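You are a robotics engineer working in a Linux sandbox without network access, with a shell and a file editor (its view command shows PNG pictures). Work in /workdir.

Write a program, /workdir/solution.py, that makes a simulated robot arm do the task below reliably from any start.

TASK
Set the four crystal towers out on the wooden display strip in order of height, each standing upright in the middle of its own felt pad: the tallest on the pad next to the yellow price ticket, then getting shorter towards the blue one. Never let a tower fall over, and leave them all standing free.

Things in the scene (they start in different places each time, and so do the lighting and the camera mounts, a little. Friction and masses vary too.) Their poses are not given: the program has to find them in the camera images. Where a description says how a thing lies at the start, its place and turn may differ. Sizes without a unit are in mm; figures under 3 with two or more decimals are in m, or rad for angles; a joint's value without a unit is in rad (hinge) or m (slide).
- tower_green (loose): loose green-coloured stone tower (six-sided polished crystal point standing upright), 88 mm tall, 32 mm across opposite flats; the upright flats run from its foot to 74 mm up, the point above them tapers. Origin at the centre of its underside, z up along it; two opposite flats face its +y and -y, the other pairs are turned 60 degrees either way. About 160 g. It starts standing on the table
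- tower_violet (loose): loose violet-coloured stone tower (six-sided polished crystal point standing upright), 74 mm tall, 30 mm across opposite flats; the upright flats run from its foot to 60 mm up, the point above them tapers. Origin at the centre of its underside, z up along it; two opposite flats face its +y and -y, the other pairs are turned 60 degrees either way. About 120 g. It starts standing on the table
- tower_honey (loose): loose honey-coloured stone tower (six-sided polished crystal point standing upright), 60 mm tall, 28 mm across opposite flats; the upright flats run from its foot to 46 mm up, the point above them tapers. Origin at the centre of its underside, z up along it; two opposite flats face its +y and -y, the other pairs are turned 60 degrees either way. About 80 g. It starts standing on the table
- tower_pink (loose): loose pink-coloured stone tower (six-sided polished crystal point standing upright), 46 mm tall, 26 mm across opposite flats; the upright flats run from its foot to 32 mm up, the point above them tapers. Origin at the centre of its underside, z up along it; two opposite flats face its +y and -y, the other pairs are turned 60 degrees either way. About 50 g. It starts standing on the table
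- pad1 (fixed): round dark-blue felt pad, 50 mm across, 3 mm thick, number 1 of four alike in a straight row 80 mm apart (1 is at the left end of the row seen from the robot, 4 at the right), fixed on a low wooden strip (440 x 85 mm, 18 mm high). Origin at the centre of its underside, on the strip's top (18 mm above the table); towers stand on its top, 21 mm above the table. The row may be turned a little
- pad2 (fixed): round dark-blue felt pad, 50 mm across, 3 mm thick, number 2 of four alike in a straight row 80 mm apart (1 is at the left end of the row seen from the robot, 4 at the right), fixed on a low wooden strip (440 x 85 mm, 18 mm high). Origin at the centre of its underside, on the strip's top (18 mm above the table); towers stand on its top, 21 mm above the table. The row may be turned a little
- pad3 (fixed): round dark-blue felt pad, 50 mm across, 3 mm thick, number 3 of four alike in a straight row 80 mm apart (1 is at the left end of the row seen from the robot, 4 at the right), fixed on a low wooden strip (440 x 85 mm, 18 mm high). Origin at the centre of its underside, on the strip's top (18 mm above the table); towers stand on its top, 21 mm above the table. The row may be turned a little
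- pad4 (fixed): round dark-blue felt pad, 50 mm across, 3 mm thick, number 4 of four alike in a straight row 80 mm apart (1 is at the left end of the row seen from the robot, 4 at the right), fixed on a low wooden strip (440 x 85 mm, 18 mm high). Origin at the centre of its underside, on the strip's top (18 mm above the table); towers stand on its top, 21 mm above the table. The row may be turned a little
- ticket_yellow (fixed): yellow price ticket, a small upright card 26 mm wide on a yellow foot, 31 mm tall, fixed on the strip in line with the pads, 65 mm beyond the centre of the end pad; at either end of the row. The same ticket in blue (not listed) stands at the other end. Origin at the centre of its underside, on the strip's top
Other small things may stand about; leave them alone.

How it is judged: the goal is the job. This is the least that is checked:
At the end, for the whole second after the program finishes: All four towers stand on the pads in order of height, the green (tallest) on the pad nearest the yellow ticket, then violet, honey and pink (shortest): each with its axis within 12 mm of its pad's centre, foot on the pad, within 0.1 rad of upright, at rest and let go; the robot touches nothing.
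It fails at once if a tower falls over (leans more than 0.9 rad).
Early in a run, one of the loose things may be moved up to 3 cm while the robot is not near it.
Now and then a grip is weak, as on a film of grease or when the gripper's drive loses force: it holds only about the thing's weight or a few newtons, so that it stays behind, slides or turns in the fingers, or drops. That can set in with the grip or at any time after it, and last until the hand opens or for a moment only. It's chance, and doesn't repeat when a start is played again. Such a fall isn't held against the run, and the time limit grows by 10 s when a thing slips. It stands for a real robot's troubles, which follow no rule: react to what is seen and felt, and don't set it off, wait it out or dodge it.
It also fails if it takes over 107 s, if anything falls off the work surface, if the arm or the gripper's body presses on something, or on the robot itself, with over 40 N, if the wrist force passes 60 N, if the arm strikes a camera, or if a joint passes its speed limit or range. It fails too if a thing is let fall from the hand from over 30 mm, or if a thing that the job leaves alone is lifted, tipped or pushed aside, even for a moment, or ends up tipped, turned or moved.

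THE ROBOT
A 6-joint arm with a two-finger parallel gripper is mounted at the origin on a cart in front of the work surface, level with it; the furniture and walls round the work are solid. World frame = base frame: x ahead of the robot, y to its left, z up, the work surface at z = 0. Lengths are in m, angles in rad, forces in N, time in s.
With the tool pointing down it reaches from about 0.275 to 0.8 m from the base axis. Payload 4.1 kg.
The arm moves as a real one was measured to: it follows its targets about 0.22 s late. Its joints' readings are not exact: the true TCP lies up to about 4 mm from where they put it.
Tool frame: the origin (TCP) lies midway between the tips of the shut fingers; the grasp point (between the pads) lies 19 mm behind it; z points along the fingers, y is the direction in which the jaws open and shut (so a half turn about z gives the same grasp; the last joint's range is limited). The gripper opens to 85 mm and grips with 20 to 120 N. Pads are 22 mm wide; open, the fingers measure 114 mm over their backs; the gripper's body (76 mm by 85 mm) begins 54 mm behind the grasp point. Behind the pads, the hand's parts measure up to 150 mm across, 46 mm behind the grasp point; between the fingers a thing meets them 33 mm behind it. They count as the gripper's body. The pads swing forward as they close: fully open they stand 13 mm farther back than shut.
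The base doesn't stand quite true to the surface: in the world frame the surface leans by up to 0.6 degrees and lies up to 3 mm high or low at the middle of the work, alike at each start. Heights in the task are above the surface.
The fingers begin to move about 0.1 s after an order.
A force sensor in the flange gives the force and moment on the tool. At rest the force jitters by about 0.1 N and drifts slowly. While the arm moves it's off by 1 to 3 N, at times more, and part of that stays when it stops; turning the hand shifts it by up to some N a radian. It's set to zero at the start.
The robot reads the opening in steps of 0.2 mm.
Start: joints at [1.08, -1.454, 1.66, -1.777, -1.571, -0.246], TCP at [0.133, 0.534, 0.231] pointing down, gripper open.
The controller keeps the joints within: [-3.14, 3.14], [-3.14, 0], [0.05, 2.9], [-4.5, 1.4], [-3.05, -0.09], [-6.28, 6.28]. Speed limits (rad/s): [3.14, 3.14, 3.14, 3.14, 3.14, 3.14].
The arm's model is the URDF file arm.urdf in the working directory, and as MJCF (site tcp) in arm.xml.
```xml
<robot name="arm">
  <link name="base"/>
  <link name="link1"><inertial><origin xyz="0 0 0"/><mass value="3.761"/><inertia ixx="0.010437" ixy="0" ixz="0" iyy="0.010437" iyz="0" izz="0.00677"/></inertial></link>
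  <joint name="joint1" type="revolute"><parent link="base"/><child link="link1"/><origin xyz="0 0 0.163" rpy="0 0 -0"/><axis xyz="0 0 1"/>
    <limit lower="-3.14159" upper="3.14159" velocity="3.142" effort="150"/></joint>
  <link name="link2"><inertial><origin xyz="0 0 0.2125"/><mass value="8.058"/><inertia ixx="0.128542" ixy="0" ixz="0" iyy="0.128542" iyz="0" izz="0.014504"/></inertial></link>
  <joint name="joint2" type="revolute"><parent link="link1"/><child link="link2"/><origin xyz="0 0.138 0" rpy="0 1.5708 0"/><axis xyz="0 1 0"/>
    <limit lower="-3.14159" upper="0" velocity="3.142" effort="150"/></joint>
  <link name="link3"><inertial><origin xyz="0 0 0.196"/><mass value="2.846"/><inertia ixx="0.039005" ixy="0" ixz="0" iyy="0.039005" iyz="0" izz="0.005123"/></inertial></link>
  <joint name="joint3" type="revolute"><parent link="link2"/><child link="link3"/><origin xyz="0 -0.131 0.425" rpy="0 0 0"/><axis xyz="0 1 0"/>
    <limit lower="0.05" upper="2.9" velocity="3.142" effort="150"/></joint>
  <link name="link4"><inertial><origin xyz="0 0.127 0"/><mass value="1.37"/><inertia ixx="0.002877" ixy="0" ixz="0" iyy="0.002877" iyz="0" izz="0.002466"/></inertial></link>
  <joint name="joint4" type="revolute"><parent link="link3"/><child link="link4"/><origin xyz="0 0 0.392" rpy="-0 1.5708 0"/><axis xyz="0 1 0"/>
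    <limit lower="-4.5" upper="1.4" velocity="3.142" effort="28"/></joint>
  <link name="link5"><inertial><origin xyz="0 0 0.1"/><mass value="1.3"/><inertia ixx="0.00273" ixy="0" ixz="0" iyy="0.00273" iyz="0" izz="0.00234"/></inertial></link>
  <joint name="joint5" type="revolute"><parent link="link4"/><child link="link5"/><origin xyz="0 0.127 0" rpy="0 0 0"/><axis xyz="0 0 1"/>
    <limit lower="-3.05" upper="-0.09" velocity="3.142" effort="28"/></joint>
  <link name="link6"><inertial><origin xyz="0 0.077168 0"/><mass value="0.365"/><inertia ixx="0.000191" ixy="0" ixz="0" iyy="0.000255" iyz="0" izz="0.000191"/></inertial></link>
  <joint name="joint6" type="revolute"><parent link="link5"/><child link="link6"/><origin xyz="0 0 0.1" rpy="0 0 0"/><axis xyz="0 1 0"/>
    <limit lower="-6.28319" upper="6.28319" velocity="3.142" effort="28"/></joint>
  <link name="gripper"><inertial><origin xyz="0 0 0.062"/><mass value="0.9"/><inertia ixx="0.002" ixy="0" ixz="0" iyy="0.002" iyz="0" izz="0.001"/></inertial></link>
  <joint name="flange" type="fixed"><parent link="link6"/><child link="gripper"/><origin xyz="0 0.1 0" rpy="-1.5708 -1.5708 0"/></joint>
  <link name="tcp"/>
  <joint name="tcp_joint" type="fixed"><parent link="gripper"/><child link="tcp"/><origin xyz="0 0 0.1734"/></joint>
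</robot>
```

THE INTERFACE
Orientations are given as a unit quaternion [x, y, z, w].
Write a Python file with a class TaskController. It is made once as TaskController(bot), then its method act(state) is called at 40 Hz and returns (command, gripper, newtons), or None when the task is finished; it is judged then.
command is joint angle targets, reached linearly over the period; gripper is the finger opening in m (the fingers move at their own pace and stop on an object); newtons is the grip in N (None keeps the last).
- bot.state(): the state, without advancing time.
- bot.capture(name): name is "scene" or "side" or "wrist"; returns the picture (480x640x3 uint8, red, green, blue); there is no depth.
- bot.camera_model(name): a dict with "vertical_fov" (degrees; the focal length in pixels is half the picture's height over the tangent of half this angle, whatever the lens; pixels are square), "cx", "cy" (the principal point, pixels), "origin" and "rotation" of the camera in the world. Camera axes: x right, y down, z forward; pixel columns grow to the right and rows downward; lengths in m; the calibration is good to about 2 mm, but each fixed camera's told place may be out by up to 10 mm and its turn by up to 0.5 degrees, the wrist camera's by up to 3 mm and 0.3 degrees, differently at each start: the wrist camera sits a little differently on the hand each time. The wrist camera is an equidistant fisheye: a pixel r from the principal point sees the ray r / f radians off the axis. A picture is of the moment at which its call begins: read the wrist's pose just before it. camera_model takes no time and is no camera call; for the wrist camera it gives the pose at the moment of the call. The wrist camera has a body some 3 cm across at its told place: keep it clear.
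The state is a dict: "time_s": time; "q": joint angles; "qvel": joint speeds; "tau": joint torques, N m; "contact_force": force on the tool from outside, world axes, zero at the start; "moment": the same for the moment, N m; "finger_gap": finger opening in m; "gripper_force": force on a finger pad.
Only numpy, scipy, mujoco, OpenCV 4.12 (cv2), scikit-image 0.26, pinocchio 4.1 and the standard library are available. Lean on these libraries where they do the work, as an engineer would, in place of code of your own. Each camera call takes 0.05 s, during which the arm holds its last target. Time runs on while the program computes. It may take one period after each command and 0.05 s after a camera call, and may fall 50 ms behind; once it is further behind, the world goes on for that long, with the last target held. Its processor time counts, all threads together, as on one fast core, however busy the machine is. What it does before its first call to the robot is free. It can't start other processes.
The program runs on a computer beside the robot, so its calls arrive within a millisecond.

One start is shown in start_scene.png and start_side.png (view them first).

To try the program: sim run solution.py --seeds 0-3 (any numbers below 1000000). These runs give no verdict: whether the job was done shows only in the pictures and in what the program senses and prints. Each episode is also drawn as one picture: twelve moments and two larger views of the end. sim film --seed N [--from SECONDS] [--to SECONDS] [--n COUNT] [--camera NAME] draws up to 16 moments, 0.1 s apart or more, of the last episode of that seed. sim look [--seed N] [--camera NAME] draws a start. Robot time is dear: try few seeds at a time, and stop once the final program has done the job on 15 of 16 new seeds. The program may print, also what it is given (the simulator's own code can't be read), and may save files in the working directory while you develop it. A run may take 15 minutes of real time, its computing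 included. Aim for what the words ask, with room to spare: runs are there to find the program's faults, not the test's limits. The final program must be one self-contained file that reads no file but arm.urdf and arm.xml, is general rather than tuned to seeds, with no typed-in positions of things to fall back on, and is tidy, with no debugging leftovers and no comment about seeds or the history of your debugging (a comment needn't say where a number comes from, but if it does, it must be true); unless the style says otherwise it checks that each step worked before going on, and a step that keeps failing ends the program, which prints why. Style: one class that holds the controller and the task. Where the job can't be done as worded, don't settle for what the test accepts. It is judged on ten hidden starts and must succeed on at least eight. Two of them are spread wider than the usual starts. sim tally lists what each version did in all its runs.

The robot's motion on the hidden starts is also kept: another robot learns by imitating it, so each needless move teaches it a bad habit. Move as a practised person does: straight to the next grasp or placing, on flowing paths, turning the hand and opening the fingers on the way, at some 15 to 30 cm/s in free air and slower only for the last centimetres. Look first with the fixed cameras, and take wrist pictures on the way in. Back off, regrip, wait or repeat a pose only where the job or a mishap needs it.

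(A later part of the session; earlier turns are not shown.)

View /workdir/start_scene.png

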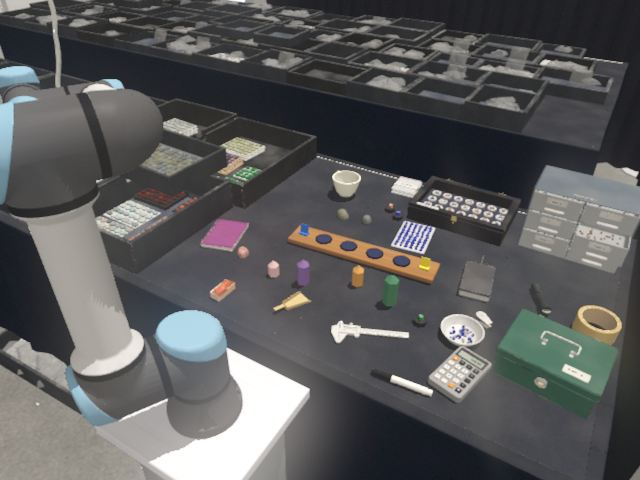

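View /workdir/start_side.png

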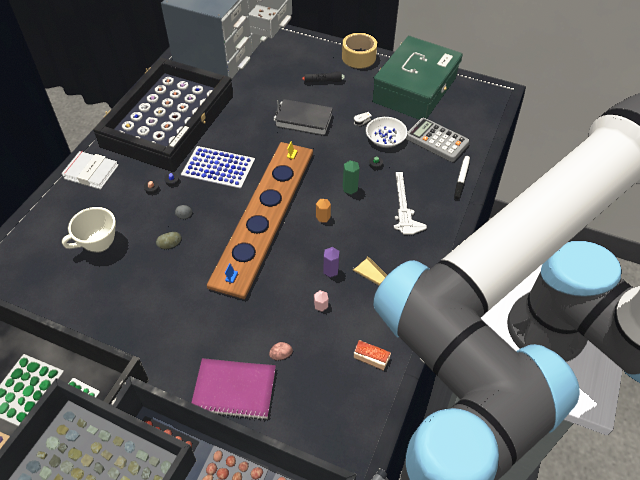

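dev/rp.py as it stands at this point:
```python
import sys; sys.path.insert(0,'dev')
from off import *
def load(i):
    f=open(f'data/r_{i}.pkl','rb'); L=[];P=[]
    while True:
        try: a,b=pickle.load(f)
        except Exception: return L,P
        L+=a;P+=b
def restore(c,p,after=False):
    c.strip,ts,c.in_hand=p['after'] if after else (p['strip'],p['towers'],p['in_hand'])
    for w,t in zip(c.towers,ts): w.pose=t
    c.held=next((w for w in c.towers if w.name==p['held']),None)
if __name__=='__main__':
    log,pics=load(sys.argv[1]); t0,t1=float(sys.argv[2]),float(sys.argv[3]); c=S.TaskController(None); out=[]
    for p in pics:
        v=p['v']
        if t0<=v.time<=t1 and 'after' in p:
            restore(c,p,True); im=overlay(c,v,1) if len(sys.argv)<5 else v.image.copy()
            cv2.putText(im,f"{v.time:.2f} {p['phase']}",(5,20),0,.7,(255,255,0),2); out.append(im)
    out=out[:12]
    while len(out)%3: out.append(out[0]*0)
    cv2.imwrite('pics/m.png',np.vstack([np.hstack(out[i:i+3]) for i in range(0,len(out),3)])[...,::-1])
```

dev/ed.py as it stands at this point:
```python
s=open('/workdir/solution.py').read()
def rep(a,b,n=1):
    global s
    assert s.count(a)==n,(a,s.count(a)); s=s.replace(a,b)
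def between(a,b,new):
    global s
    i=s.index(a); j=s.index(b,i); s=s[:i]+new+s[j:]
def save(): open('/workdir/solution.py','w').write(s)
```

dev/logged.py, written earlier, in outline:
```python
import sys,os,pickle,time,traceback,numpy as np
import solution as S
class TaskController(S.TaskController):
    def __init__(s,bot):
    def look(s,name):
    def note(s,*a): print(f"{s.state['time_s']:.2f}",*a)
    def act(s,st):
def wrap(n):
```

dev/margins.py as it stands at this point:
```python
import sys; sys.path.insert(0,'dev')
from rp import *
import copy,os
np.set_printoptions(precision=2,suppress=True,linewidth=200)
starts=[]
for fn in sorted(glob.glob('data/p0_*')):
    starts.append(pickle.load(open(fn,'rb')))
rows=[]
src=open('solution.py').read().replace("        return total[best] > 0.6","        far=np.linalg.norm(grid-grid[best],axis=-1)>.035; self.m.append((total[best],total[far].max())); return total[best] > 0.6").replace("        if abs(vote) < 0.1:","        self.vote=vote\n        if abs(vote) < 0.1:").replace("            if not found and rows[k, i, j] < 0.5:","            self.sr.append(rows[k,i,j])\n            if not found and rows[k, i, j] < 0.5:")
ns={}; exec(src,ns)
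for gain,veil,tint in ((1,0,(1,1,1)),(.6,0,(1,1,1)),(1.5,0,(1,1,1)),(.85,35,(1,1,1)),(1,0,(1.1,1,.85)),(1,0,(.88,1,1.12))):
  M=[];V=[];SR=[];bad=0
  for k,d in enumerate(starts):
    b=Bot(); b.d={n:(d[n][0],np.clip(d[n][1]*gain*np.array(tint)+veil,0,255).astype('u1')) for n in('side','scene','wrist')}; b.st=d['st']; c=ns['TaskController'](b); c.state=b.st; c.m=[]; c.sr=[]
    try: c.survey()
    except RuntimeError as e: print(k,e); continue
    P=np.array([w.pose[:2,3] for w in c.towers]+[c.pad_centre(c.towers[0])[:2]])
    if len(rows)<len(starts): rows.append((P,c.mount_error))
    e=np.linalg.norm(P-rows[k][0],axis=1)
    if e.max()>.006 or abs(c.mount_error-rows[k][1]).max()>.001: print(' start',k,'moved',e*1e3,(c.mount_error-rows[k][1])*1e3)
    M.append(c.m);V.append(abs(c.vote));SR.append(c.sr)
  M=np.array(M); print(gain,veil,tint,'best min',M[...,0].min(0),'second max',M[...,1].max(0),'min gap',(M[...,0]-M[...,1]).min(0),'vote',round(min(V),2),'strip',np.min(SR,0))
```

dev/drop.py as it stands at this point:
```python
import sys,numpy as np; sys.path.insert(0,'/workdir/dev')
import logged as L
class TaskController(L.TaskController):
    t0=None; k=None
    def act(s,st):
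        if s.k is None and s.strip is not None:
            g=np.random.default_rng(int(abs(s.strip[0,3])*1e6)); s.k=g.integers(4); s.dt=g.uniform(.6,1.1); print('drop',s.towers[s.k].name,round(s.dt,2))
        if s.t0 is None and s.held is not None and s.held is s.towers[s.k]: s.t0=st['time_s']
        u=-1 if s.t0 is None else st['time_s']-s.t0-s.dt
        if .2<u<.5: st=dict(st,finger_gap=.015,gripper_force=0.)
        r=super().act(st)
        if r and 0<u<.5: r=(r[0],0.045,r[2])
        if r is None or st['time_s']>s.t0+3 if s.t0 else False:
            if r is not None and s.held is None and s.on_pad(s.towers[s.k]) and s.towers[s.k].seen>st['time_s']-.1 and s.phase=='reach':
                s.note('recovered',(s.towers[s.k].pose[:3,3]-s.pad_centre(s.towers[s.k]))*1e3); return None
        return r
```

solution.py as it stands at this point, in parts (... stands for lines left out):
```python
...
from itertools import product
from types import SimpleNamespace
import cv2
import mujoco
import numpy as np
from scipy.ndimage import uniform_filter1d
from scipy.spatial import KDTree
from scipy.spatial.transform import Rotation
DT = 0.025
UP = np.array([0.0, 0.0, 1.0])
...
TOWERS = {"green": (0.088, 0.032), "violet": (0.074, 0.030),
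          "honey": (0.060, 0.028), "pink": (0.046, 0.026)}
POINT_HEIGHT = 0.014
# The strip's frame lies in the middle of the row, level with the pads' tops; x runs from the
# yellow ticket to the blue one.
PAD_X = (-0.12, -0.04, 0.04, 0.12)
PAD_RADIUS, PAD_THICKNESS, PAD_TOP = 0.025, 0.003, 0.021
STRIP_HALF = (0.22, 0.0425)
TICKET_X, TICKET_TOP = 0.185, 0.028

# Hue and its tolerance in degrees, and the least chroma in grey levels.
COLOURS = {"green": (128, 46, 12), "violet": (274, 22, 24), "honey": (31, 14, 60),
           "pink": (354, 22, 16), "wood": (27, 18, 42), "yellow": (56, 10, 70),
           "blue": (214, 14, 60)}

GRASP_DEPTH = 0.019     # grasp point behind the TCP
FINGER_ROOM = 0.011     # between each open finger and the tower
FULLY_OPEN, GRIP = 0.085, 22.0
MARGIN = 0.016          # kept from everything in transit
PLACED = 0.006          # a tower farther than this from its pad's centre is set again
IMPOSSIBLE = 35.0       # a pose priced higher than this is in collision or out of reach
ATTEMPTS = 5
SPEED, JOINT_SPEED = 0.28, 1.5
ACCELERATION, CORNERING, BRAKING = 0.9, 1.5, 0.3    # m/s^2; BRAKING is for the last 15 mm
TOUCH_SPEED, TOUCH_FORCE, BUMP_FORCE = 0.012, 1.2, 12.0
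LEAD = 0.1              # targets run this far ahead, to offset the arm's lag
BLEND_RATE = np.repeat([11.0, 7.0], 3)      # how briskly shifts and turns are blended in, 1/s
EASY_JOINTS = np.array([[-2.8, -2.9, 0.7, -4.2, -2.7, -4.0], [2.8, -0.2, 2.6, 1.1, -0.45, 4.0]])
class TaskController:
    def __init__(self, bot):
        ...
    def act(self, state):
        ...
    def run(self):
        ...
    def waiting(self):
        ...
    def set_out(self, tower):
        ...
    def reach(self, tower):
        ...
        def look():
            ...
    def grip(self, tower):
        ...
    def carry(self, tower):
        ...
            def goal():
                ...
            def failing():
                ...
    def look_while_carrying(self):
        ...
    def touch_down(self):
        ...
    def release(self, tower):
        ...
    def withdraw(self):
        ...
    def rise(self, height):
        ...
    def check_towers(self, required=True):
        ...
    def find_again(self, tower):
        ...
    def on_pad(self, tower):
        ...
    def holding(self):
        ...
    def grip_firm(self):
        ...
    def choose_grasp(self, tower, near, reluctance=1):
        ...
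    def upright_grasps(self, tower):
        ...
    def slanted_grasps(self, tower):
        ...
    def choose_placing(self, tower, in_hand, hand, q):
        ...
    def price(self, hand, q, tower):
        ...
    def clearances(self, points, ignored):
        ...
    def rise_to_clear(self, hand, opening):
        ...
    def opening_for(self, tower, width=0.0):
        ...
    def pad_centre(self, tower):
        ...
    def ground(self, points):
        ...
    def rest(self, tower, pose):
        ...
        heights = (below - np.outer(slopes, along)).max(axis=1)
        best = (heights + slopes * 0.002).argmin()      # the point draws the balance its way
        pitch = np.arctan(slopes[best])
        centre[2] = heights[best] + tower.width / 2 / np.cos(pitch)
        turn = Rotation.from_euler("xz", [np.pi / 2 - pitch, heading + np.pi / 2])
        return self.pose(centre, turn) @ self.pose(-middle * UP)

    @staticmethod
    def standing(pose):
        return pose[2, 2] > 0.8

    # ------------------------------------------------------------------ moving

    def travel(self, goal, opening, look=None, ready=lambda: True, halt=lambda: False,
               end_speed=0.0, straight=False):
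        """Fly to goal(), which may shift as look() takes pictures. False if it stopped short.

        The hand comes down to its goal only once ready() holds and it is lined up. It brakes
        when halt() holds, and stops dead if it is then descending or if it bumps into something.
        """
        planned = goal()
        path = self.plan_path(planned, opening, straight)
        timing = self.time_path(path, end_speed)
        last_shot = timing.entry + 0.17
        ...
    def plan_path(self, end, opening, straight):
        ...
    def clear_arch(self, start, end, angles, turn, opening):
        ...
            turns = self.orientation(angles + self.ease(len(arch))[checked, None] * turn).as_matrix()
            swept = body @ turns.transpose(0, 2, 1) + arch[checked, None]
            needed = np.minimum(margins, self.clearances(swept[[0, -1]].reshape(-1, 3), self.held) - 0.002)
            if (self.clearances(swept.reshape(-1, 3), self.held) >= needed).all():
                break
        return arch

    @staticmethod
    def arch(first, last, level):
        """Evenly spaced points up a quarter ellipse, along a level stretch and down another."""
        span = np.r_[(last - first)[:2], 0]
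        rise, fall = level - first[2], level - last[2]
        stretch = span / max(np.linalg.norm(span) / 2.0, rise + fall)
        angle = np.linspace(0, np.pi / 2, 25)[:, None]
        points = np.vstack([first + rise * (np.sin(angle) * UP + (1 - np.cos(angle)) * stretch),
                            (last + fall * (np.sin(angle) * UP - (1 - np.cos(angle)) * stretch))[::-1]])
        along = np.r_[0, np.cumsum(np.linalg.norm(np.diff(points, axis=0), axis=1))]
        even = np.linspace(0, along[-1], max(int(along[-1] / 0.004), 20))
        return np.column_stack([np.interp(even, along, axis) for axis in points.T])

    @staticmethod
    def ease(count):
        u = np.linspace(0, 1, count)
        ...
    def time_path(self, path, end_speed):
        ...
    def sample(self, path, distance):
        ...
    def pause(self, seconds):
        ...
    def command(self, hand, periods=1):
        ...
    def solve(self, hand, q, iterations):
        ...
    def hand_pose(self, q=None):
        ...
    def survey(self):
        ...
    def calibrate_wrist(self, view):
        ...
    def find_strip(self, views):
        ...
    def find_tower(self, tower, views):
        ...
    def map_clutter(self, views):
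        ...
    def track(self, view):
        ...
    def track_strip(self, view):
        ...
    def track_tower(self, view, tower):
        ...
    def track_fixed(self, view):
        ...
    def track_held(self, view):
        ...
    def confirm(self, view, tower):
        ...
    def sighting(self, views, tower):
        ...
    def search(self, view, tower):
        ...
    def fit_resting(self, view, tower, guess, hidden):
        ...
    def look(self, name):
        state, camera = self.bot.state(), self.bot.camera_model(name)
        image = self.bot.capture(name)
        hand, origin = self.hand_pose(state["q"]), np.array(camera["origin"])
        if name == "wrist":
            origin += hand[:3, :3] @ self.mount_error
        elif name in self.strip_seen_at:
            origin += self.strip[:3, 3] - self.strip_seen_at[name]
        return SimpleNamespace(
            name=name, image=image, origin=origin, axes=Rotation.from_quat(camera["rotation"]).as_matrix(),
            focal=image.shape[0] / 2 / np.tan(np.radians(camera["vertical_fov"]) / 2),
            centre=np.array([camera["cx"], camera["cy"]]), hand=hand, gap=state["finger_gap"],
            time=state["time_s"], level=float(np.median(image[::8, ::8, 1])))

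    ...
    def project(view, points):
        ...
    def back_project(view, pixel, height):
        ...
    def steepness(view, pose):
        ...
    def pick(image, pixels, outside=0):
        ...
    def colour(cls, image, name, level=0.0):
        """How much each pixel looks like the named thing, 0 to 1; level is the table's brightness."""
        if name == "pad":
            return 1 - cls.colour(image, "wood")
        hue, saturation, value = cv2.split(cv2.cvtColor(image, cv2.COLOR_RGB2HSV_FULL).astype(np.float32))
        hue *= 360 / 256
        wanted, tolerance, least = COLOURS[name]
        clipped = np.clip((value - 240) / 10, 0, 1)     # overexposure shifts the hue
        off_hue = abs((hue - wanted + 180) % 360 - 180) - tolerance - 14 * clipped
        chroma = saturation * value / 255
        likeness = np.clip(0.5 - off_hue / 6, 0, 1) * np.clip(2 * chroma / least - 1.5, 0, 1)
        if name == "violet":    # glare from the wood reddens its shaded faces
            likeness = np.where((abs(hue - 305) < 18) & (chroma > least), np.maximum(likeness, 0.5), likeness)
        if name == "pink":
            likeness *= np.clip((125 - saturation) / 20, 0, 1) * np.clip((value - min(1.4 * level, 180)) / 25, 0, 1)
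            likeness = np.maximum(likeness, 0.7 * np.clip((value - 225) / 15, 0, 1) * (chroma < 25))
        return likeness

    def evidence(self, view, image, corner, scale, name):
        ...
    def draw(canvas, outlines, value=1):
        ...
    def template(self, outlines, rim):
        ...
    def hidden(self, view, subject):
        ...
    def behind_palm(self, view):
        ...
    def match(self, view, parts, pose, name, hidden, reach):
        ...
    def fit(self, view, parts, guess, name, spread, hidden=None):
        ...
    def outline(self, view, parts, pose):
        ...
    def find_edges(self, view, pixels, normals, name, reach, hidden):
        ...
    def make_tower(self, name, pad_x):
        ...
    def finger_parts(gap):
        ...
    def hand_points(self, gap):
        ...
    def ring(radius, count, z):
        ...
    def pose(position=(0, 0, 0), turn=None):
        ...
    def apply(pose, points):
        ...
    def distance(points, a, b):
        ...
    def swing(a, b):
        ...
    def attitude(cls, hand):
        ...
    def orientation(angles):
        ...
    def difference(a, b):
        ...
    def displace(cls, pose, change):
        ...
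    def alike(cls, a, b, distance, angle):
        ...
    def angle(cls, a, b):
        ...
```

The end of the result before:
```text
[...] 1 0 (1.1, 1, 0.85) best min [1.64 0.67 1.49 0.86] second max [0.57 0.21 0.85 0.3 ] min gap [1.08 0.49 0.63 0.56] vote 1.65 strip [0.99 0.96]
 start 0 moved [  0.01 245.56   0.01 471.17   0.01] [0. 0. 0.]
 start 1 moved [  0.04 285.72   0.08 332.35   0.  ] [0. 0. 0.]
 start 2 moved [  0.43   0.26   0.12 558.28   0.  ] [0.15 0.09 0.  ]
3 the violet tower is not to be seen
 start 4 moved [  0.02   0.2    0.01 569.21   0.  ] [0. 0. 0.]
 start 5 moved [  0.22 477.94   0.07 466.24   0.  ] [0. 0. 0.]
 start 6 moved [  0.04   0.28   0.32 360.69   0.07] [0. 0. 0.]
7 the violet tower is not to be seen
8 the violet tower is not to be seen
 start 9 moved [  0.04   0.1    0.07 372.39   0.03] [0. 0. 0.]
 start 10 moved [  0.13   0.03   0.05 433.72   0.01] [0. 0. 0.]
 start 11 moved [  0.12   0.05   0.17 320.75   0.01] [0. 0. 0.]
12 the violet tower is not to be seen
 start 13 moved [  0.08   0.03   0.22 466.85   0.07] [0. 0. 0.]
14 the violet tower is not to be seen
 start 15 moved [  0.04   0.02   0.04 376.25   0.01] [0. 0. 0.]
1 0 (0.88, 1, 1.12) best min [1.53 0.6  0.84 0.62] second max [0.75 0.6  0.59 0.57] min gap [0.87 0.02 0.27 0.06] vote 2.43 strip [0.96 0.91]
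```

```bash
cd /workdir; cat > dev/tint.py <<'E'
import sys; sys.path.insert(0,'dev')
from rp import *
np.set_printoptions(precision=2,suppress=True,linewidth=220)
def wb(im):
    p=im[::4,::4].reshape(-1,3).astype('f4'); v=p.max(1); k=(v>100)&(v<245)&(p.min(1)>.7*v); return np.median(p[k]/p[k].mean(1,keepdims=True),0)
for fn in sorted(glob.glob('data/p0_*')):
    d=pickle.load(open(fn,'rb')); b=Bot(); b.d=d; b.st=d['st']; c=S.TaskController(b); c.state=b.st; c.survey(); row=[]
    for n in ('side','scene'):
        v=c.look(n); row+= [n,wb(v.image),int(v.level)]
        for w in c.towers:
            px=c.pick(v.image,c.project(v,c.apply(w.pose,np.outer(np.linspace(.2,.6,5)*w.height,S.UP)))[None]); m=np.median(px[0],0).astype('u1')
            h=cv2.cvtColor(m[None,None],cv2.COLOR_RGB2HSV_FULL)[0,0]; row.append(f"{h[0]*1.406:3.0f}/{int(m.max())-int(m.min()):3d}")
    print(*row,wb(d['wrist'][1]))
E
python3 dev/tint.py
```

```text
side [1.02 1.   0.98] 65 142/ 37 269/ 46  30/106   0/ 38 scene [1.01 1.01 0.99] 91 132/ 30 276/ 39  31/ 94   1/ 34 [1.01 1.   0.99]
side [1.03 1.   0.98] 67 134/ 21 271/ 30  28/ 71   1/ 49 scene [1.01 1.   0.98] 70 143/ 34 273/ 39  32/ 91   0/ 34 [0.99 0.99 1.02]
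side [1.03 1.   0.97] 65 138/ 37 271/ 50  28/138   0/ 47 scene [1.02 1.   0.98] 83 139/ 49 274/ 50  34/116   3/ 37 [1.02 0.99 0.98]
side [1.01 1.   0.98] 66 141/ 26 270/ 32  31/148 357/ 43 scene [1.01 1.01 0.99] 69 142/ 35 269/ 36  31/ 84   0/ 30 [0.99 1.   1.01]
side [1.05 1.   0.95] 66 138/ 30 276/ 39  32/154   4/ 48 scene [1.01 1.01 0.98] 74 134/ 37 274/ 42  32/102   6/ 38 [1.03 1.   0.97]
side [1.02 1.   0.98] 66 143/ 29 269/ 37  32/147 359/ 37 scene [1.01 1.01 0.99] 73 142/ 39 270/ 44  32/ 96   1/ 32 [1.01 1.   0.99]
side [1.03 1.01 0.97] 63 138/ 26 271/ 31  31/151   1/ 44 scene [1.01 1.   0.99] 66 142/ 36 271/ 42  31/ 97   0/ 35 [0.98 0.99 1.03]
side [1.03 1.   0.97] 67 141/ 29 271/ 34  31/148 359/ 43 scene [1.01 1.01 0.99] 75 142/ 36 270/ 40  32/ 89   1/ 30 [1.02 1.   0.98]
side [1.02 1.   0.97] 60 142/ 40 271/ 46  30/139 359/ 36 scene [1.01 1.   0.99] 91 139/ 47 273/ 49  34/113   4/ 32 [1.02 1.   0.98]
side [1.06 1.   0.94] 67 139/ 32 277/ 37  28/137   7/ 55 scene [1.04 1.02 0.95] 73 134/ 42 281/ 38  32/108  11/ 44 [1.04 1.   0.96]
side [1.03 1.   0.97] 65 131/ 21 276/ 36  28/ 77   6/ 40 scene [1.01 1.01 0.98] 73 127/ 27 277/ 34  31/ 94   6/ 39 [0.98 0.99 1.03]
side [1.02 0.99 0.99] 65 134/ 22 280/ 26  28/ 72   8/ 53 scene [1.02 1.01 0.97] 68 138/ 31 280/ 35  31/ 88   8/ 38 [0.96 0.99 1.05]
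side [1.01 0.99 1.  ] 62 145/ 29 269/ 42  30/138 349/ 36 scene [1.01 1.   0.99] 74 128/ 30 274/ 41  32/100   0/ 34 [0.99 1.   1.01]
side [1.05 1.01 0.95] 68 122/ 23 285/ 29  32/160  13/ 48 scene [1.02 1.02 0.96] 76 122/ 30 285/ 33  31/101  10/ 45 [0.97 0.99 1.05]
side [1. 1. 1.] 65 139/ 22 273/ 27  28/ 59 357/ 42 scene [1.01 1.01 0.98] 74 131/ 27 277/ 33  31/ 80   1/ 29 [0.99 0.99 1.01]
side [1.05 1.01 0.94] 72 117/ 23 278/ 34  27/132   8/ 54 scene [1.03 1.01 0.96] 73 128/ 35 281/ 39  32/106   8/ 44 [1.04 1.   0.96]
```

```bash
cd /workdir; python3 - <<'E'
import sys; sys.path.insert(0,'dev')
from ed import *
between("# Hue and its tolerance","GRASP_DEPTH =",'''# Hue and its tolerance in degrees; how much further up the hue counts half, since warm light and
# glare from the wood push it that way; and the least chroma in grey levels.
COLOURS = {"green": (128, 46, 0, 11), "violet": (273, 23, 26, 17), "honey": (31, 14, 0, 45),
           "pink": (351, 20, 16, 15), "wood": (27, 18, 0, 42), "yellow": (56, 10, 0, 70),
           "blue": (214, 14, 0, 60)}

''')
between("        hue *= 360 / 256",'        if name == "pink":','''        wanted, tolerance, doubtful, least = COLOURS[name]
        tolerance = tolerance + 14 * np.clip((value - 240) / 10, 0, 1)      # overexposure shifts the hue
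        off_hue = (hue * (360 / 256) - wanted + 180) % 360 - 180
        likeness = np.clip(0.5 - (abs(off_hue) - tolerance) / 6, 0, 1)
        likeness[(likeness < 0.5) & (off_hue > 0) & (off_hue < tolerance + doubtful)] = 0.5
        chroma = saturation * value / 255
        likeness *= np.clip(2 * chroma / least - 1.5, 0, 1)
''')
rep('''        if name == "pink":
            likeness *= np.clip((125 - saturation) / 20, 0, 1) * np.clip((value - min(1.4 * level, 180)) / 25, 0, 1)
''','''        if name == "pink":      # pale and bright, and white where the light is strong
            likeness *= np.clip((125 - saturation) / 20, 0, 1)
            likeness *= np.clip((value - min(1.4 * level, 180)) / 25, 0, 1)
''')
rep('''        elif name in self.strip_seen_at:
            origin += self.strip[:3, 3] - self.strip_seen_at[name]
''','''        else:
            image = self.white_balance(image)
        if name in self.strip_seen_at:
            origin += self.strip[:3, 3] - self.strip_seen_at[name]
''')
rep('''    @staticmethod
    def project(''','''    @staticmethod
    def white_balance(image):
        """Make the picture's bright, nearly grey parts quite grey."""
        pixels = image[::6, ::6].reshape(-1, 3).astype(np.float32)
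        value = pixels.max(axis=1)
        greys = pixels[(value > np.percentile(value, 75)) & (value < 245) & (pixels.min(axis=1) > 0.7 * value)]
        tint = np.median(greys / greys.mean(axis=1, keepdims=True), axis=0)
        return cv2.transform(image, np.diag(1 / tint))

    @staticmethod
    def project(''')
save()
E
sed -i 's/(1.1,1,.85)/(1.07,1,.92)/; s/(.88,1,1.12)/(.93,1,1.08)/' dev/margins.py; python3 dev/margins.py
cat > dev/wq.py <<'E'
import sys; sys.path.insert(0,'dev')
from rp import *
import collections
np.set_printoptions(precision=2,suppress=True,linewidth=200)
Q=collections.defaultdict(list); H=collections.defaultdict(list); moved=0
for fn in sorted(glob.glob('data/r_*')):
    i=fn[7:-4]; log,pics=load(i); c=S.TaskController(None); c.pads_seen=4
    for a,b in zip(pics,pics[1:]):
        v=a['v']
        if v.name!='wrist' or 'after' not in a: continue
        if a['phase']=='reach' and b['phase']=='grip':
            restore(c,a,True); w=min(c.towers,key=lambda w:np.linalg.norm((w.pose-v.hand)[:2,3])); h=c.hidden(v,w); g=c.pose([.012,-.015,0])@w.pose
            sc,g=c.match(v,[w.corners],g,w.name,h,.045); f=c.fit_resting(v,w,g,h); Q[w.name].append((sc,f.quality,f.visible,np.linalg.norm((f.pose-w.pose)[:2,3])*1e3))
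            if f.quality<.85 or sc<.5: print(i,v.time,w.name,Q[w.name][-1])
        if a['held']:
            restore(c,a,True); w=c.held; f=c.fit(v,[w.corners],v.hand@c.in_hand,w.name,[0.003, 0.003, 0.006, 0.06, 0.06, 0.2],c.behind_palm(v)); H[w.name].append(f.quality)
for n in Q: q=np.array(Q[n]); print(n,len(q),'min',q.min(0),'max',q.max(0),'| held',len(H[n]),np.percentile(H[n],[0,5,50]))
E
python3 dev/wq.py
```

```text
1 0 (1, 1, 1) best min [1.55 1.45 1.37 1.4 ] second max [0.73 0.52 0.85 0.96] min gap [0.82 1.05 0.66 0.59] vote 1.94 strip [0.97 0.92]
0.6 0 (1, 1, 1) best min [1.46 1.14 0.84 1.11] second max [0.72 0.49 0.56 0.98] min gap [0.84 0.74 0.42 0.43] vote 1.38 strip [0.96 0.9 ]
9 the display strip is not to be seen
12 the display strip is not to be seen
13 the display strip is not to be seen
1.5 0 (1, 1, 1) best min [1.51 1.4  1.06 1.17] second max [0.73 0.53 0.83 0.96] min gap [0.78 0.94 0.33 0.29] vote 2.43 strip [0.66 0.21]
0.85 35 (1, 1, 1) best min [1.54 1.47 1.34 1.22] second max [0.73 0.51 0.82 0.92] min gap [0.83 1.07 0.57 0.51] vote 1.74 strip [0.97 0.92]
1 0 (1.07, 1, 0.92) best min [1.54 1.45 1.38 1.38] second max [0.74 0.51 0.62 1.  ] min gap [0.82 1.05 0.76 0.54] vote 1.85 strip [0.97 0.92]
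1 0 (0.93, 1, 1.08) best min [1.54 1.45 1.37 1.4 ] second max [0.74 0.51 0.86 1.01] min gap [0.82 1.05 0.68 0.57] vote 1.98 strip [0.97 0.92]
2048 15.5417 honey (0.4213593602180481, np.float64(0.9477933624322519), np.float64(1.0), np.float64(0.005934658889705294))
green 23 min [0.72 0.88 0.73 0.  ] max [0.88 1.   1.   0.14] | held 98 [0.35 0.86 0.96]
violet 17 min [0.52 0.93 0.77 0.  ] max [0.91 1.   1.   0.08] | held 79 [0.84 0.92 0.99]
honey 16 min [0.42 0.95 1.   0.  ] max [0.89 1.   1.   0.05] | held 68 [0.83 0.95 1.  ]
pink 11 min [0.85 0.99 1.   0.  ] max [0.9  1.   1.   0.04] | held 54 [0.96 0.98 1.  ]
```

```bash
cd /workdir; sed -i 's|np.diag(1 / tint)|np.diag(tint.max() / tint)|' solution.py; python3 dev/margins.py | sed -n 1,3p
cat > dev/weak.py <<'E'
import sys,numpy as np; sys.path.insert(0,'/workdir/dev')
import logged as L
class TaskController(L.TaskController):
    """green stays behind; violet is weak from the grip; honey turns weak on lifting; pink stays behind"""
    z0=None; cur=None
    def act(s,st):
        if not hasattr(s,'done'): s.done=set()
        w=s.waiting()[0] if s.strip is not None and s.phase=='grip' and s.cur is None else None
        if w is not None and w.name not in s.done: s.cur=w; s.z0=s.hand_pose(st['q'])[2,3]
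        w=s.cur; fake=False
        if w is not None:
            up=s.hand_pose(st['q'])[2,3]-s.z0
            if w.name in('green','pink'):
                fake=up<.016
                if st['finger_gap']<w.width+.002 and st['finger_gap']>w.width-.002: st=dict(st,finger_gap=w.width-.0005,gripper_force=24.)
            elif w.name=='violet' or up>.003: st=dict(st,gripper_force=min(st['gripper_force'],9.))
            if s.phase=='release': s.done.add(w.name); s.cur=None
        r=super().act(st)
        if r and fake and r[1]==0: r=(r[0],w.width+.001,r[2])
        return r
E
sim run dev/weak.py --seeds 17-18; sim run dev/drop.py --seeds 19-24
```

```text
1 0 (1, 1, 1) best min [1.54 1.45 1.38 1.4 ] second max [0.74 0.52 0.86 1.  ] min gap [0.82 1.05 0.66 0.59] vote 1.96 strip [0.97 0.92]
0.6 0 (1, 1, 1) best min [1.45 1.18 0.86 1.11] second max [0.73 0.49 0.59 0.91] min gap [0.84 0.76 0.43 0.42] vote 1.37 strip [0.96 0.9 ]
1.5 0 (1, 1, 1) best min [1.54 1.41 1.14 1.16] second max [0.72 0.53 0.83 1.04] min gap [0.86 0.96 0.41 0.25] vote 2.41 strip [0.55 0.34]
seed 17: stopped at 27.50 s: the program stopped with an error, or used up its computing time (27.5 s, 0.57 s of it while the program computed)
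  peaks (forces smoothed over 0.04 s; joint_speed as a share of its limit): {'wrist_N': 20.38, 'joint_speed': 0.47}
  printed:
    Traceback (most recent call last):
      File "/workdir/dev/weak.py", line 18, in act
        r=super().act(st)
      File "/workdir/dev/logged.py", line 21, in act
        pickle.dump((s.log[-1:],s.pics[s.np:]),s.f); s.np=len(s.pics); s.f.flush()
        ~~~~~~~~~~~^^^^^^^^^^^^^^^^^^^^^^^^^^^^^^^^
    OSError: [Errno 27] File too large
    id 2406
    4.66 carry green False 0.62s 
    The green tower slipped out of the fingers; looking for it.
    5.61 find_again green None 0.00s 
    The grip on the violet tower is weak; gripping again.
    The grip on the honey tower is failing; putting it back.
    22.78 carry pink False 0.70s 
    The pink tower slipped out of the fingers; looking for it.
    25.29 find_again pink None 1.61s 
seed 18: stopped at 27.18 s: the program stopped with an error, or used up its computing time (27.18 s, 0.28 s of it while the program computed)
  peaks (forces smoothed over 0.04 s; joint_speed as a share of its limit): {'wrist_N': 15.59, 'joint_speed': 0.27}
  printed:
    Traceback (most recent call last):
      File "/workdir/dev/weak.py", line 18, in act
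        r=super().act(st)
      File "/workdir/dev/logged.py", line 21, in act
        pickle.dump((s.log[-1:],s.pics[s.np:]),s.f); s.np=len(s.pics); s.f.flush()
        ~~~~~~~~~~~^^^^^^^^^^^^^^^^^^^^^^^^^^^^^^^^
    OSError: [Errno 27] File too large
    id 2405
    4.33 carry green False 0.70s 
    The green tower slipped out of the fingers; looking for it.
    5.28 find_again green None 0.00s 
    The grip on the violet tower is weak; gripping again.
    The grip on the honey tower is failing; putting it back.
    22.93 carry pink False 0.65s 
    The pink tower slipped out of the fingers; looking for it.
    23.83 find_again pink None 0.00s 
seed 17 drawn, picture: /workdir/pics/film_39_17.png
seed 18 drawn, picture: /workdir/pics/film_39_18.png
2 run
seed 19: ran (17.9 s, 0.2 s of it while the program computed)
  peaks (forces smoothed over 0.04 s; joint_speed as a share of its limit): {'wrist_N': 9.76, 'joint_speed': 0.53}
  printed:
    id 2452
    drop green 0.77
    5.15 carry green False 1.15s 
    The green tower slipped out of the fingers; looking for it.
    5.88 find_again green None 0.00s 
    16.55 recovered [ 3.2 -0.7  0. ]
seed 20: ran (17.49 s, 0.37 s of it while the program computed)
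  peaks (forces smoothed over 0.04 s; joint_speed as a share of its limit): {'wrist_N': 9.31, 'joint_speed': 0.6}
  printed:
    id 2453
    drop violet 0.66
    9.61 carry violet False 0.90s 
    The violet tower slipped out of the fingers; looking for it.
    10.48 find_again violet None 0.00s 
    16.14 recovered [ 0.8 -1.6  0. ]
seed 21: ran (12.9 s, 0.2 s of it while the program computed)
  peaks (forces smoothed over 0.04 s; joint_speed as a share of its limit): {'wrist_N': 8.67, 'joint_speed': 0.53}
  printed:
    id 2454
    drop green 0.63
    5.17 carry green False 1.02s 
    The green tower slipped out of the fingers; looking for it.
    5.90 find_again green None 0.00s 
    11.55 recovered [ 0.9  0.1 -0. ]
seed 22: ran (12.03 s, 0.26 s of it while the program computed)
  peaks (forces smoothed over 0.04 s; joint_speed as a share of its limit): {'wrist_N': 11.24, 'joint_speed': 0.32}
  printed:
    id 2455
    drop violet 0.83
    8.71 carry violet False 1.07s 
    The violet tower slipped out of the fingers; looking for it.
    9.58 find_again violet None 0.00s 
    10.68 recovered [-1.6 -5.5  0.1]
seed 23: ran (20.88 s, 0.48 s of it while the program computed)
  peaks (forces smoothed over 0.04 s; joint_speed as a share of its limit): {'wrist_N': 11.1, 'joint_speed': 0.49}
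  printed:
    id 2488
    drop pink 0.93
    18.15 carry pink False 1.20s 
    The pink tower slipped out of the fingers; looking for it.
    19.00 find_again pink None 0.00s 
    Giving up: the pink tower lies where the hand has no room to stand it up
    31.5/26N dz-0.0/26N | 29.6/25N dz0.2/26N | 27.5/25N dz0.4/25N | 25.3/24N
    final offsets mm [ 0.8  0.7  0.9 51.1]
seed 24: ran (13.04 s, 0.24 s of it while the program computed)
  peaks (forces smoothed over 0.04 s; joint_speed as a share of its limit): {'wrist_N': 10.27, 'joint_speed': 0.28}
  printed:
    id 2500
    drop green 0.75
    5.29 carry green False 1.00s 
    The green tower slipped out of the fingers; looking for it.
    6.17 find_again green None 0.00s 
    11.69 recovered [ 3.4 -4.2  0. ]
seed 19 drawn, picture: /workdir/pics/film_45_19.png
seed 20 drawn, picture: /workdir/pics/film_45_20.png
seed 21 drawn, picture: /workdir/pics/film_45_21.png
seed 22 drawn, picture: /workdir/pics/film_45_22.png
seed 23 drawn, picture: /workdir/pics/film_45_23.png
seed 24 drawn, picture: /workdir/pics/film_45_24.png
6 run
```

```bash
cd /workdir && wc -l solution.py && sed -n 1,420p solution.py
```

```bash
cd /workdir && sed -n 420,800p solution.py
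```

```bash
cd /workdir && sed -n 800,1200p solution.py
```

```text
1154 solution.py
"""Set four crystal towers out on the display strip in order of height.

The fixed cameras find the strip and the towers. Wrist pictures taken on the way refine them by
fitting their outlines, and the moving hand blends the corrections in. Poses are 4x4 matrices.
"""
from itertools import product
from types import SimpleNamespace

import cv2
import mujoco
import numpy as np
from scipy.ndimage import uniform_filter1d
from scipy.spatial import KDTree
from scipy.spatial.transform import Rotation

DT = 0.025
UP = np.array([0.0, 0.0, 1.0])

# Towers, tallest first: height and width across the flats.
TOWERS = {"green": (0.088, 0.032), "violet": (0.074, 0.030),
          "honey": (0.060, 0.028), "pink": (0.046, 0.026)}
POINT_HEIGHT = 0.014

# The strip's frame lies in the middle of the row, level with the pads' tops; x runs from the
# yellow ticket to the blue one.
PAD_X = (-0.12, -0.04, 0.04, 0.12)
PAD_RADIUS, PAD_THICKNESS, PAD_TOP = 0.025, 0.003, 0.021
STRIP_HALF = (0.22, 0.0425)
TICKET_X, TICKET_TOP = 0.185, 0.028

# Hue and its tolerance in degrees; how much further up the hue counts half, since warm light and
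# glare from the wood push it that way; and the least chroma in grey levels.
COLOURS = {"green": (128, 46, 0, 11), "violet": (273, 23, 26, 17), "honey": (31, 14, 0, 45),
           "pink": (351, 20, 16, 15), "wood": (27, 18, 0, 42), "yellow": (56, 10, 0, 70),
           "blue": (214, 14, 0, 60)}

GRASP_DEPTH = 0.019     # grasp point behind the TCP
FINGER_ROOM = 0.011     # between each open finger and the tower
FULLY_OPEN, GRIP = 0.085, 22.0
MARGIN = 0.016          # kept from everything in transit
PLACED = 0.006          # a tower farther than this from its pad's centre is set again
IMPOSSIBLE = 35.0       # a pose priced higher than this is in collision or out of reach
ATTEMPTS = 5

SPEED, JOINT_SPEED = 0.28, 1.5
ACCELERATION, CORNERING, BRAKING = 0.9, 1.5, 0.3    # m/s^2; BRAKING is for the last 15 mm
TOUCH_SPEED, TOUCH_FORCE, BUMP_FORCE = 0.012, 1.2, 12.0
LEAD = 0.1              # targets run this far ahead, to offset the arm's lag
BLEND_RATE = np.repeat([11.0, 7.0], 3)      # how briskly shifts and turns are blended in, 1/s
EASY_JOINTS = np.array([[-2.8, -2.9, 0.7, -4.2, -2.7, -4.0], [2.8, -0.2, 2.6, 1.1, -0.45, 4.0]])


class TaskController:
    def __init__(self, bot):
        cv2.setNumThreads(1)
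        self.model = mujoco.MjModel.from_xml_path("arm.xml")
        self.data = mujoco.MjData(self.model)
        self.bot = bot
        self.towers = [self.make_tower(name, x) for name, x in zip(TOWERS, PAD_X)]
        self.pads = [np.vstack([self.ring(PAD_RADIUS, 36, z) for z in (0, -PAD_THICKNESS)])
                     + [x, 0, 0] for x in PAD_X]
        self.strip = None
        self.pads_seen = 0.0        # the most pads that a wrist picture has shown
        self.strip_seen_at = {}     # where each fixed camera puts the strip
        self.clutter = None         # points of other things, in the strip's frame
        self.mount_error = np.zeros(3)
        self.held = None
        self.in_hand = None         # pose of the held tower in the tool frame
        self.seen_in_hand = None    # the same as the wrist camera measures it
        self.slipped = False        # has it been seen to move in the fingers?
        self.state = self.q = self.target = None
        self.blocked = []           # grasps that the hand bumped into something on its way to
        self.bumped = False         # did the last move end in a bump?
        self.opening = FULLY_OPEN
        self.script = self.run()

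    def act(self, state):
        self.state = state
        try:
            return next(self.script, None)
        except RuntimeError as reason:
            print(f"Giving up: {reason}")
            return None

    # ------------------------------------------------------------------ the task

    def run(self):
        self.q = np.array(self.state["q"])
        self.target = self.hand_pose()
        self.survey()
        while self.waiting():
            yield from self.set_out(self.waiting()[0])
            if not self.waiting():
                yield from self.withdraw()
                yield from self.check_towers()
        print("All four towers stand on their pads.")

    def waiting(self):
        return [tower for tower in self.towers if not self.on_pad(tower)]

    def set_out(self, tower):
        """One attempt at a tower. Whatever goes wrong, it ends with an empty hand."""
        tower.attempts += 1
        if tower.attempts > ATTEMPTS:
            raise RuntimeError(f"the {tower.name} tower is not on its pad after {ATTEMPTS} attempts")
        if not (yield from self.reach(tower)):
            print(f"Could not get round the {tower.name} tower; looking again.")
            yield from self.withdraw()
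        elif not (yield from self.grip(tower)):
            print(f"No firm grip on the {tower.name} tower; looking again.")
            yield from self.release(tower)
            yield from self.withdraw()
        elif (yield from self.carry(tower)):
            yield from self.release(tower)
            return
        else:
            print(f"The {tower.name} tower slipped out of the fingers; looking for it.")
            yield from self.release(tower)
            yield from self.rise(0.03)
        yield from self.find_again(tower)
        yield from self.check_towers(required=False)

    def reach(self, tower):
        """Bring the open hand round the tower, looking at it on the way in."""
        upright = self.standing(tower.pose)
        grasp = self.choose_grasp(tower, self.target)
        chosen = np.linalg.inv(tower.pose) @ grasp

        def look():
            nonlocal grasp
            self.track(self.look("wrist"))
            grasp = self.choose_grasp(tower, grasp, reluctance=3) if upright else tower.pose @ chosen

        if self.alike(grasp, self.target, 0.003, 0.1):
            return True
        arrived = yield from self.travel(
            lambda: grasp, self.opening_for(tower), look,
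            ready=lambda: not upright or tower.seen > self.state["time_s"] - 1.0)
        if self.bumped:
            self.blocked.append(grasp)
        return arrived

    def grip(self, tower):
        """Close on the tower, and once more if the grip feels weak."""
        for _ in range(2):
            self.opening = 0.0
            yield self.command(self.target)
            self.track_fixed(self.look("side"))
            gaps = [self.state["finger_gap"]]
            for _ in range(40):
                yield self.command(self.target)
                gaps.append(self.state["finger_gap"])
                stalled = len(gaps) > 8 and gaps[-5] - gaps[-1] < 3e-4
                if stalled or (self.grip_firm() and gaps[-2] - gaps[-1] < 3e-4):
                    break
            if not tower.width - 0.003 < gaps[-1] < 2 * tower.radius + 0.003:
                return False
            if self.grip_firm():
                self.held, self.in_hand = tower, np.linalg.inv(self.hand_pose()) @ tower.pose
                self.in_hand[1, 3] = 0.0
                self.seen_in_hand, self.slipped = None, False
                return True
            print(f"The grip on the {tower.name} tower is weak; gripping again.")
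            yield from self.release(tower)
        return False

    def carry(self, tower):
        """Stand the held tower on its pad, or back where it was if the grip fails on lifting.

        False if it left the fingers.
        """
        origin, gripped = tower.pose, self.in_hand
        returning = False
        for _ in range(ATTEMPTS):
            turn = self.choose_placing(tower, self.in_hand, self.target, self.q)[1]

            def goal():
                spot = origin if returning else self.pose(self.pad_centre(tower)) @ turn
                return self.pose(0.003 * UP) @ spot @ np.linalg.inv(self.in_hand)

            def failing():
                lifting = np.linalg.norm((self.hand_pose() @ gripped - origin)[:2, 3]) < 0.004
                return lifting and not returning and (self.slipped or not self.grip_firm())

            arrived = yield from self.travel(goal, 0.0, self.look_while_carrying, end_speed=TOUCH_SPEED,
                                             ready=lambda: returning or self.pads_seen > 0,
                                             halt=lambda: failing() or not self.holding())
            if not self.holding():
                return False
            miss = self.difference(self.target, goal())
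            over_spot = np.linalg.norm(miss[:2]) < 0.003 and np.linalg.norm(miss[3:]) < 0.05
            if (arrived or (self.bumped and over_spot)) and (yield from self.touch_down()):
                return True
            self.look_while_carrying()
            slipping = self.slipped or not self.grip_firm()
            if slipping and not returning and np.linalg.norm((tower.pose - origin)[:2, 3]) < 0.05:
                print(f"The grip on the {tower.name} tower is failing; putting it back.")
                returning = True
        raise RuntimeError(f"the {tower.name} tower cannot be set down")

    def look_while_carrying(self):
        view = self.look("wrist")
        self.track_held(view)
        self.track(view)

    def touch_down(self):
        """Creep down until the ground takes the tower's weight, then take the load off."""
        forces, step = [], self.pose(-TOUCH_SPEED * DT * UP)
        landed = self.bumped
        while not landed:
            if len(forces) == 75 or not self.holding():
                return False
            self.target = step @ self.target
            yield self.command(self.pose(-TOUCH_SPEED * LEAD * UP) @ self.target)
            forces.append(self.state["contact_force"][2])
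            landed = len(forces) > 2 and (forces[-1] - np.median(forces[-8:]) > 2 * TOUCH_FORCE
                                          or min(forces[-2:]) - np.median(forces[-8:]) > TOUCH_FORCE)
            if not landed and len(forces) % 25 == 0:
                # A weak grip passes on little force, but the tower is seen to ride up in the fingers.
                before, view = self.in_hand, self.look("wrist")
                self.track_held(view)
                landed = (view.hand @ (self.in_hand - before))[2, 3] > 0.002
        self.target = self.pose([0, 0, self.hand_pose()[2, 3] - self.target[2, 3]]) @ self.target
        return True

    def release(self, tower):
        """Open the fingers, and glance at the waiting towers while they get going."""
        if self.held:
            tower.pose = self.rest(tower, self.hand_pose() @ self.in_hand)
        self.held = None
        gripped = max(self.state["finger_gap"], tower.width)
        self.opening = min(self.opening_for(tower, gripped), FULLY_OPEN)
        yield self.command(self.target)
        self.track_fixed(self.look("side"))
        for _ in range(40):
            yield self.command(self.target)
            if self.state["finger_gap"] > min(gripped + 0.004, self.opening - 0.002):
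                break

    def withdraw(self):
        """Rise straight until the fingers are clear of the tower between them."""
        rise = self.rise_to_clear(self.target, self.opening)
        if rise > 0:
            yield from self.rise(rise + 0.03)

    def rise(self, height):
        above = self.pose(height * UP) @ self.target
        yield from self.travel(lambda: above, self.opening, straight=True)

    def check_towers(self, required=True):
        """See that the towers are where they are thought to be, and find any that is not.

        Unless required, a tower that no camera shows elsewhere is taken to be merely hidden.
        """
        views = [self.look(name) for name in ("wrist", "side", "scene")]
        self.track(views[0])
        for tower in self.towers:
            if tower.seen == views[0].time or any(self.confirm(view, tower) for view in views[1:]):
                continue
            if required or self.sighting(views[1:], tower) is not None:
                yield from self.find_again(tower)

    def find_again(self, tower):
        """Find a tower, standing or lying: from where the hand is, or else from above it."""
        for attempt, good_enough in enumerate((0.8, 0.72, 0.72, 0.7)):
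            view = self.look("wrist")
            fit = self.search(view, tower)
            # From the side, a standing tower and one lying away from the camera look alike.
            if (min(fit.quality, fit.visible) > good_enough and fit.merit > 0.4
                    and self.steepness(view, fit.pose) > 0.8):
                tower.pose, tower.doubt, tower.seen = fit.pose, 0.0, view.time
                return
            spot = self.sighting([self.look("side"), self.look("scene")], tower)
            if spot is None or attempt == 2:
                spot = tower.pose[:3, 3]
            bearing = np.arctan2(spot[1], spot[0])
            distance = np.clip(np.hypot(spot[0], spot[1]) - 0.04, 0.33, 0.72)
            lookout = self.pose([distance * np.cos(bearing), distance * np.sin(bearing), 0.15],
                                Rotation.from_euler("xz", [np.pi, bearing]))
            if np.linalg.norm((lookout - self.target)[:3, 3]) > 0.02:
                yield from self.travel(lambda: lookout, 0.07)
            yield from self.pause(0.1)
        raise RuntimeError(f"the {tower.name} tower cannot be found again")

    def on_pad(self, tower):
        offset = tower.pose[:2, 3] - self.pad_centre(tower)[:2]
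        return self.standing(tower.pose) and np.linalg.norm(offset) < PLACED

    def holding(self):
        return self.state["finger_gap"] > self.held.width - 0.004

    def grip_firm(self):
        return self.state["gripper_force"] > 0.7 * GRIP

    # ------------------------------------------------------------------ choosing poses

    def choose_grasp(self, tower, near, reluctance=1):
        """The grasp that has room round it and needs the least turning from the pose near."""
        upright = self.standing(tower.pose)
        options = []
        for grasp in self.upright_grasps(tower) if upright else self.slanted_grasps(tower):
            grasp = tower.pose @ grasp
            cost, q = self.price(grasp, self.q, tower)
            # With the last joint near zero the camera faces the strip; at first that is worth a turn.
            cost += reluctance * self.angle(near, grasp) + (0.4 if self.pads_seen else 1.3) * abs(q[5])
            cost += sum(IMPOSSIBLE for blocked in self.blocked if self.alike(grasp, blocked, 0.005, 0.1))
            if upright:
                cost += 5 * max(abs(q[5]) - 2.2, 0)
            else:
                cost += self.choose_placing(tower, np.linalg.inv(grasp) @ tower.pose, grasp, q)[0]
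            options.append((cost, grasp))
        cost, grasp = min(options, key=lambda option: option[0])
        if cost > IMPOSSIBLE and not upright:
            raise RuntimeError(f"the {tower.name} tower lies where the hand has no room to stand it up")
        return grasp

    def upright_grasps(self, tower):
        """From above, across each pair of flats; in the tower's frame."""
        height = max(tower.height - 0.022, 0.028) - GRASP_DEPTH
        return [self.pose(height * UP, Rotation.from_euler("xz", [np.pi, turn]))
                for turn in np.arange(6) * np.pi / 3]

    def slanted_grasps(self, tower):
        """For a lying tower (its y is up): leaning over its point, so that a quarter turn stands it up."""
        grasps = []
        for slant in np.radians([20, 32, 45, 58]):
            lowest = GRASP_DEPTH * np.cos(slant) + 0.011 * np.sin(slant)
            point = [0, lowest + 0.004 - tower.width / 2, max(tower.height / 2 + 0.004, 0.028)]
            grasps += [self.pose(point, Rotation.from_euler("zx", [side, np.pi / 2 + slant]))
                       @ self.pose(GRASP_DEPTH * UP) for side in (-np.pi / 2, np.pi / 2)]
        return grasps

    def choose_placing(self, tower, in_hand, hand, q):
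        """The cost and the upright turn of the held tower that suits its pad best."""
        now = hand @ in_hand
        righted = self.displace(now, np.r_[-now[:3, 3], self.swing(now[:3, 2], UP)])
        best = (np.inf, None)
        for change in sorted(np.arange(-12, 12) * np.pi / 12, key=abs):
            turn = self.displace(righted, np.r_[0, 0, 0, change * UP])
            placing = self.pose(self.pad_centre(tower)) @ turn @ np.linalg.inv(in_hand)
            cost = self.angle(hand, placing)
            if cost < best[0]:
                price, there = self.price(placing, q, tower)
                cost += price + 3 * max(abs(there[5]) - 1.6, 0) * self.standing(now)
                if cost < best[0]:
                    best = (cost, turn)
        return best

    def price(self, hand, q, tower):
        """What a pose costs, in radians of turning, for being cramped; and its joint angles."""
        q = self.solve(hand, q, 14)
        unreached = np.linalg.norm(self.difference(hand, self.hand_pose(q)))
        strain = np.maximum(EASY_JOINTS[0] - q, 0).sum() + np.maximum(q - EASY_JOINTS[1], 0).sum()
        housing = np.vstack([self.ring(0.055, 6, -0.035), -0.065 * UP])
        wrist = (self.data.xpos[4:7, None] + housing).reshape(-1, 3)
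        body = self.hand_points(self.opening_for(tower))
        points = self.apply(hand, body)
        table = self.strip[2, 3] - PAD_TOP
        rooms = self.clearances(np.vstack([points, wrist]), tower)
        rooms[1] = max(rooms[1], 0.002)     # the clutter map errs on the large side
        # Each room is scaled to MARGIN: the fingertips may come close to the table, the wrist may not.
        rooms = np.r_[rooms, (points[:, 2].min() - table) * 8, (wrist[:, 2].min() - table) / 6,
                      (points[body[:, 2] < -0.04, 2].min() - table) / 1.5,
                      self.distance(points, *self.data.xpos[3:5]) - 0.06]
        crowding = (MARGIN / np.clip(rooms, 0.0005, MARGIN) - 1).sum()
        return 1000 * unreached + 30 * strain + 1.3 * crowding, q

    def clearances(self, points, ignored):
        """The least distances from the points to the strip, the clutter and each tower."""
        local = self.apply(np.linalg.inv(self.strip), points)
        low = local[local[:, 2] < 0.05]
        rooms = np.full(2 + len(self.towers), np.inf)
        if len(low):
            x, y, z = abs(low[:, 0]), abs(low[:, 1]), low[:, 2]
            board = np.c_[x - STRIP_HALF[0], y - STRIP_HALF[1], z]
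            ticket = np.c_[abs(x - TICKET_X) - 0.01, y - 0.013, z - TICKET_TOP]
            rooms[0] = np.linalg.norm(np.maximum(np.vstack([board, ticket]), 0), axis=1).min()
            rooms[1] = self.clutter.query(low, distance_upper_bound=2 * MARGIN)[0].min()
        for i, tower in enumerate(self.towers, 2):
            if tower is not ignored:
                shoulder = self.apply(tower.pose, (tower.height - POINT_HEIGHT) * UP)
                rooms[i] = self.distance(points, tower.pose[:3, 3], shoulder) - tower.radius - tower.doubt
        return rooms

    def rise_to_clear(self, hand, opening):
        """How far the hand must rise for its fingertips to be level with the tower between them."""
        tips = self.apply(hand, self.hand_points(opening))[:, 2].min()
        rise = 0.0
        for tower in self.towers:
            corners = self.apply(tower.pose, tower.corners)
            if np.linalg.norm(corners.mean(axis=0)[:2] - hand[:2, 3]) < 0.04:
                rise = max(rise, corners[:, 2].max() - tips)
        return rise

    def opening_for(self, tower, width=0.0):
        """Room for a standing tower's flats or a lying one's corners, and at least for the given width."""
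        if self.standing(tower.pose):
            return max(tower.width, width) + 2 * FINGER_ROOM
        return max(2 * tower.radius, width) + 1.3 * FINGER_ROOM

    def pad_centre(self, tower):
        return self.apply(self.strip, np.array([tower.pad_x, 0, 0]))

    def ground(self, points):
        """The height of the pad, strip or table under each point."""
        local = self.apply(np.linalg.inv(self.strip), points)
        on_pad = np.hypot(local[:, :1] - PAD_X, local[:, 1:2]).min(axis=1) < PAD_RADIUS
        on_strip = (abs(local[:, :2]) < STRIP_HALF).all(axis=1)
        local[:, 2] = np.select([on_pad, on_strip], [0, -PAD_THICKNESS], -PAD_TOP)
        return self.apply(self.strip, local)[:, 2]

    def rest(self, tower, pose):
        """The pose next to the given one in which the tower rests: on its foot, or on a flat."""
        if self.standing(pose):
            foot = np.r_[pose[:2, 3], self.ground(pose[None, :3, 3])]
            turn = Rotation.from_euler("z", np.arctan2(pose[1, 0], pose[0, 0]))
            for centre in map(self.pad_centre, self.towers):
                outward = np.r_[(foot - centre)[:2], 0]
                overhang = np.linalg.norm(outward) - PAD_RADIUS
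                if -0.002 < overhang < 0.9 * tower.radius:      # half on a pad, it leans
```

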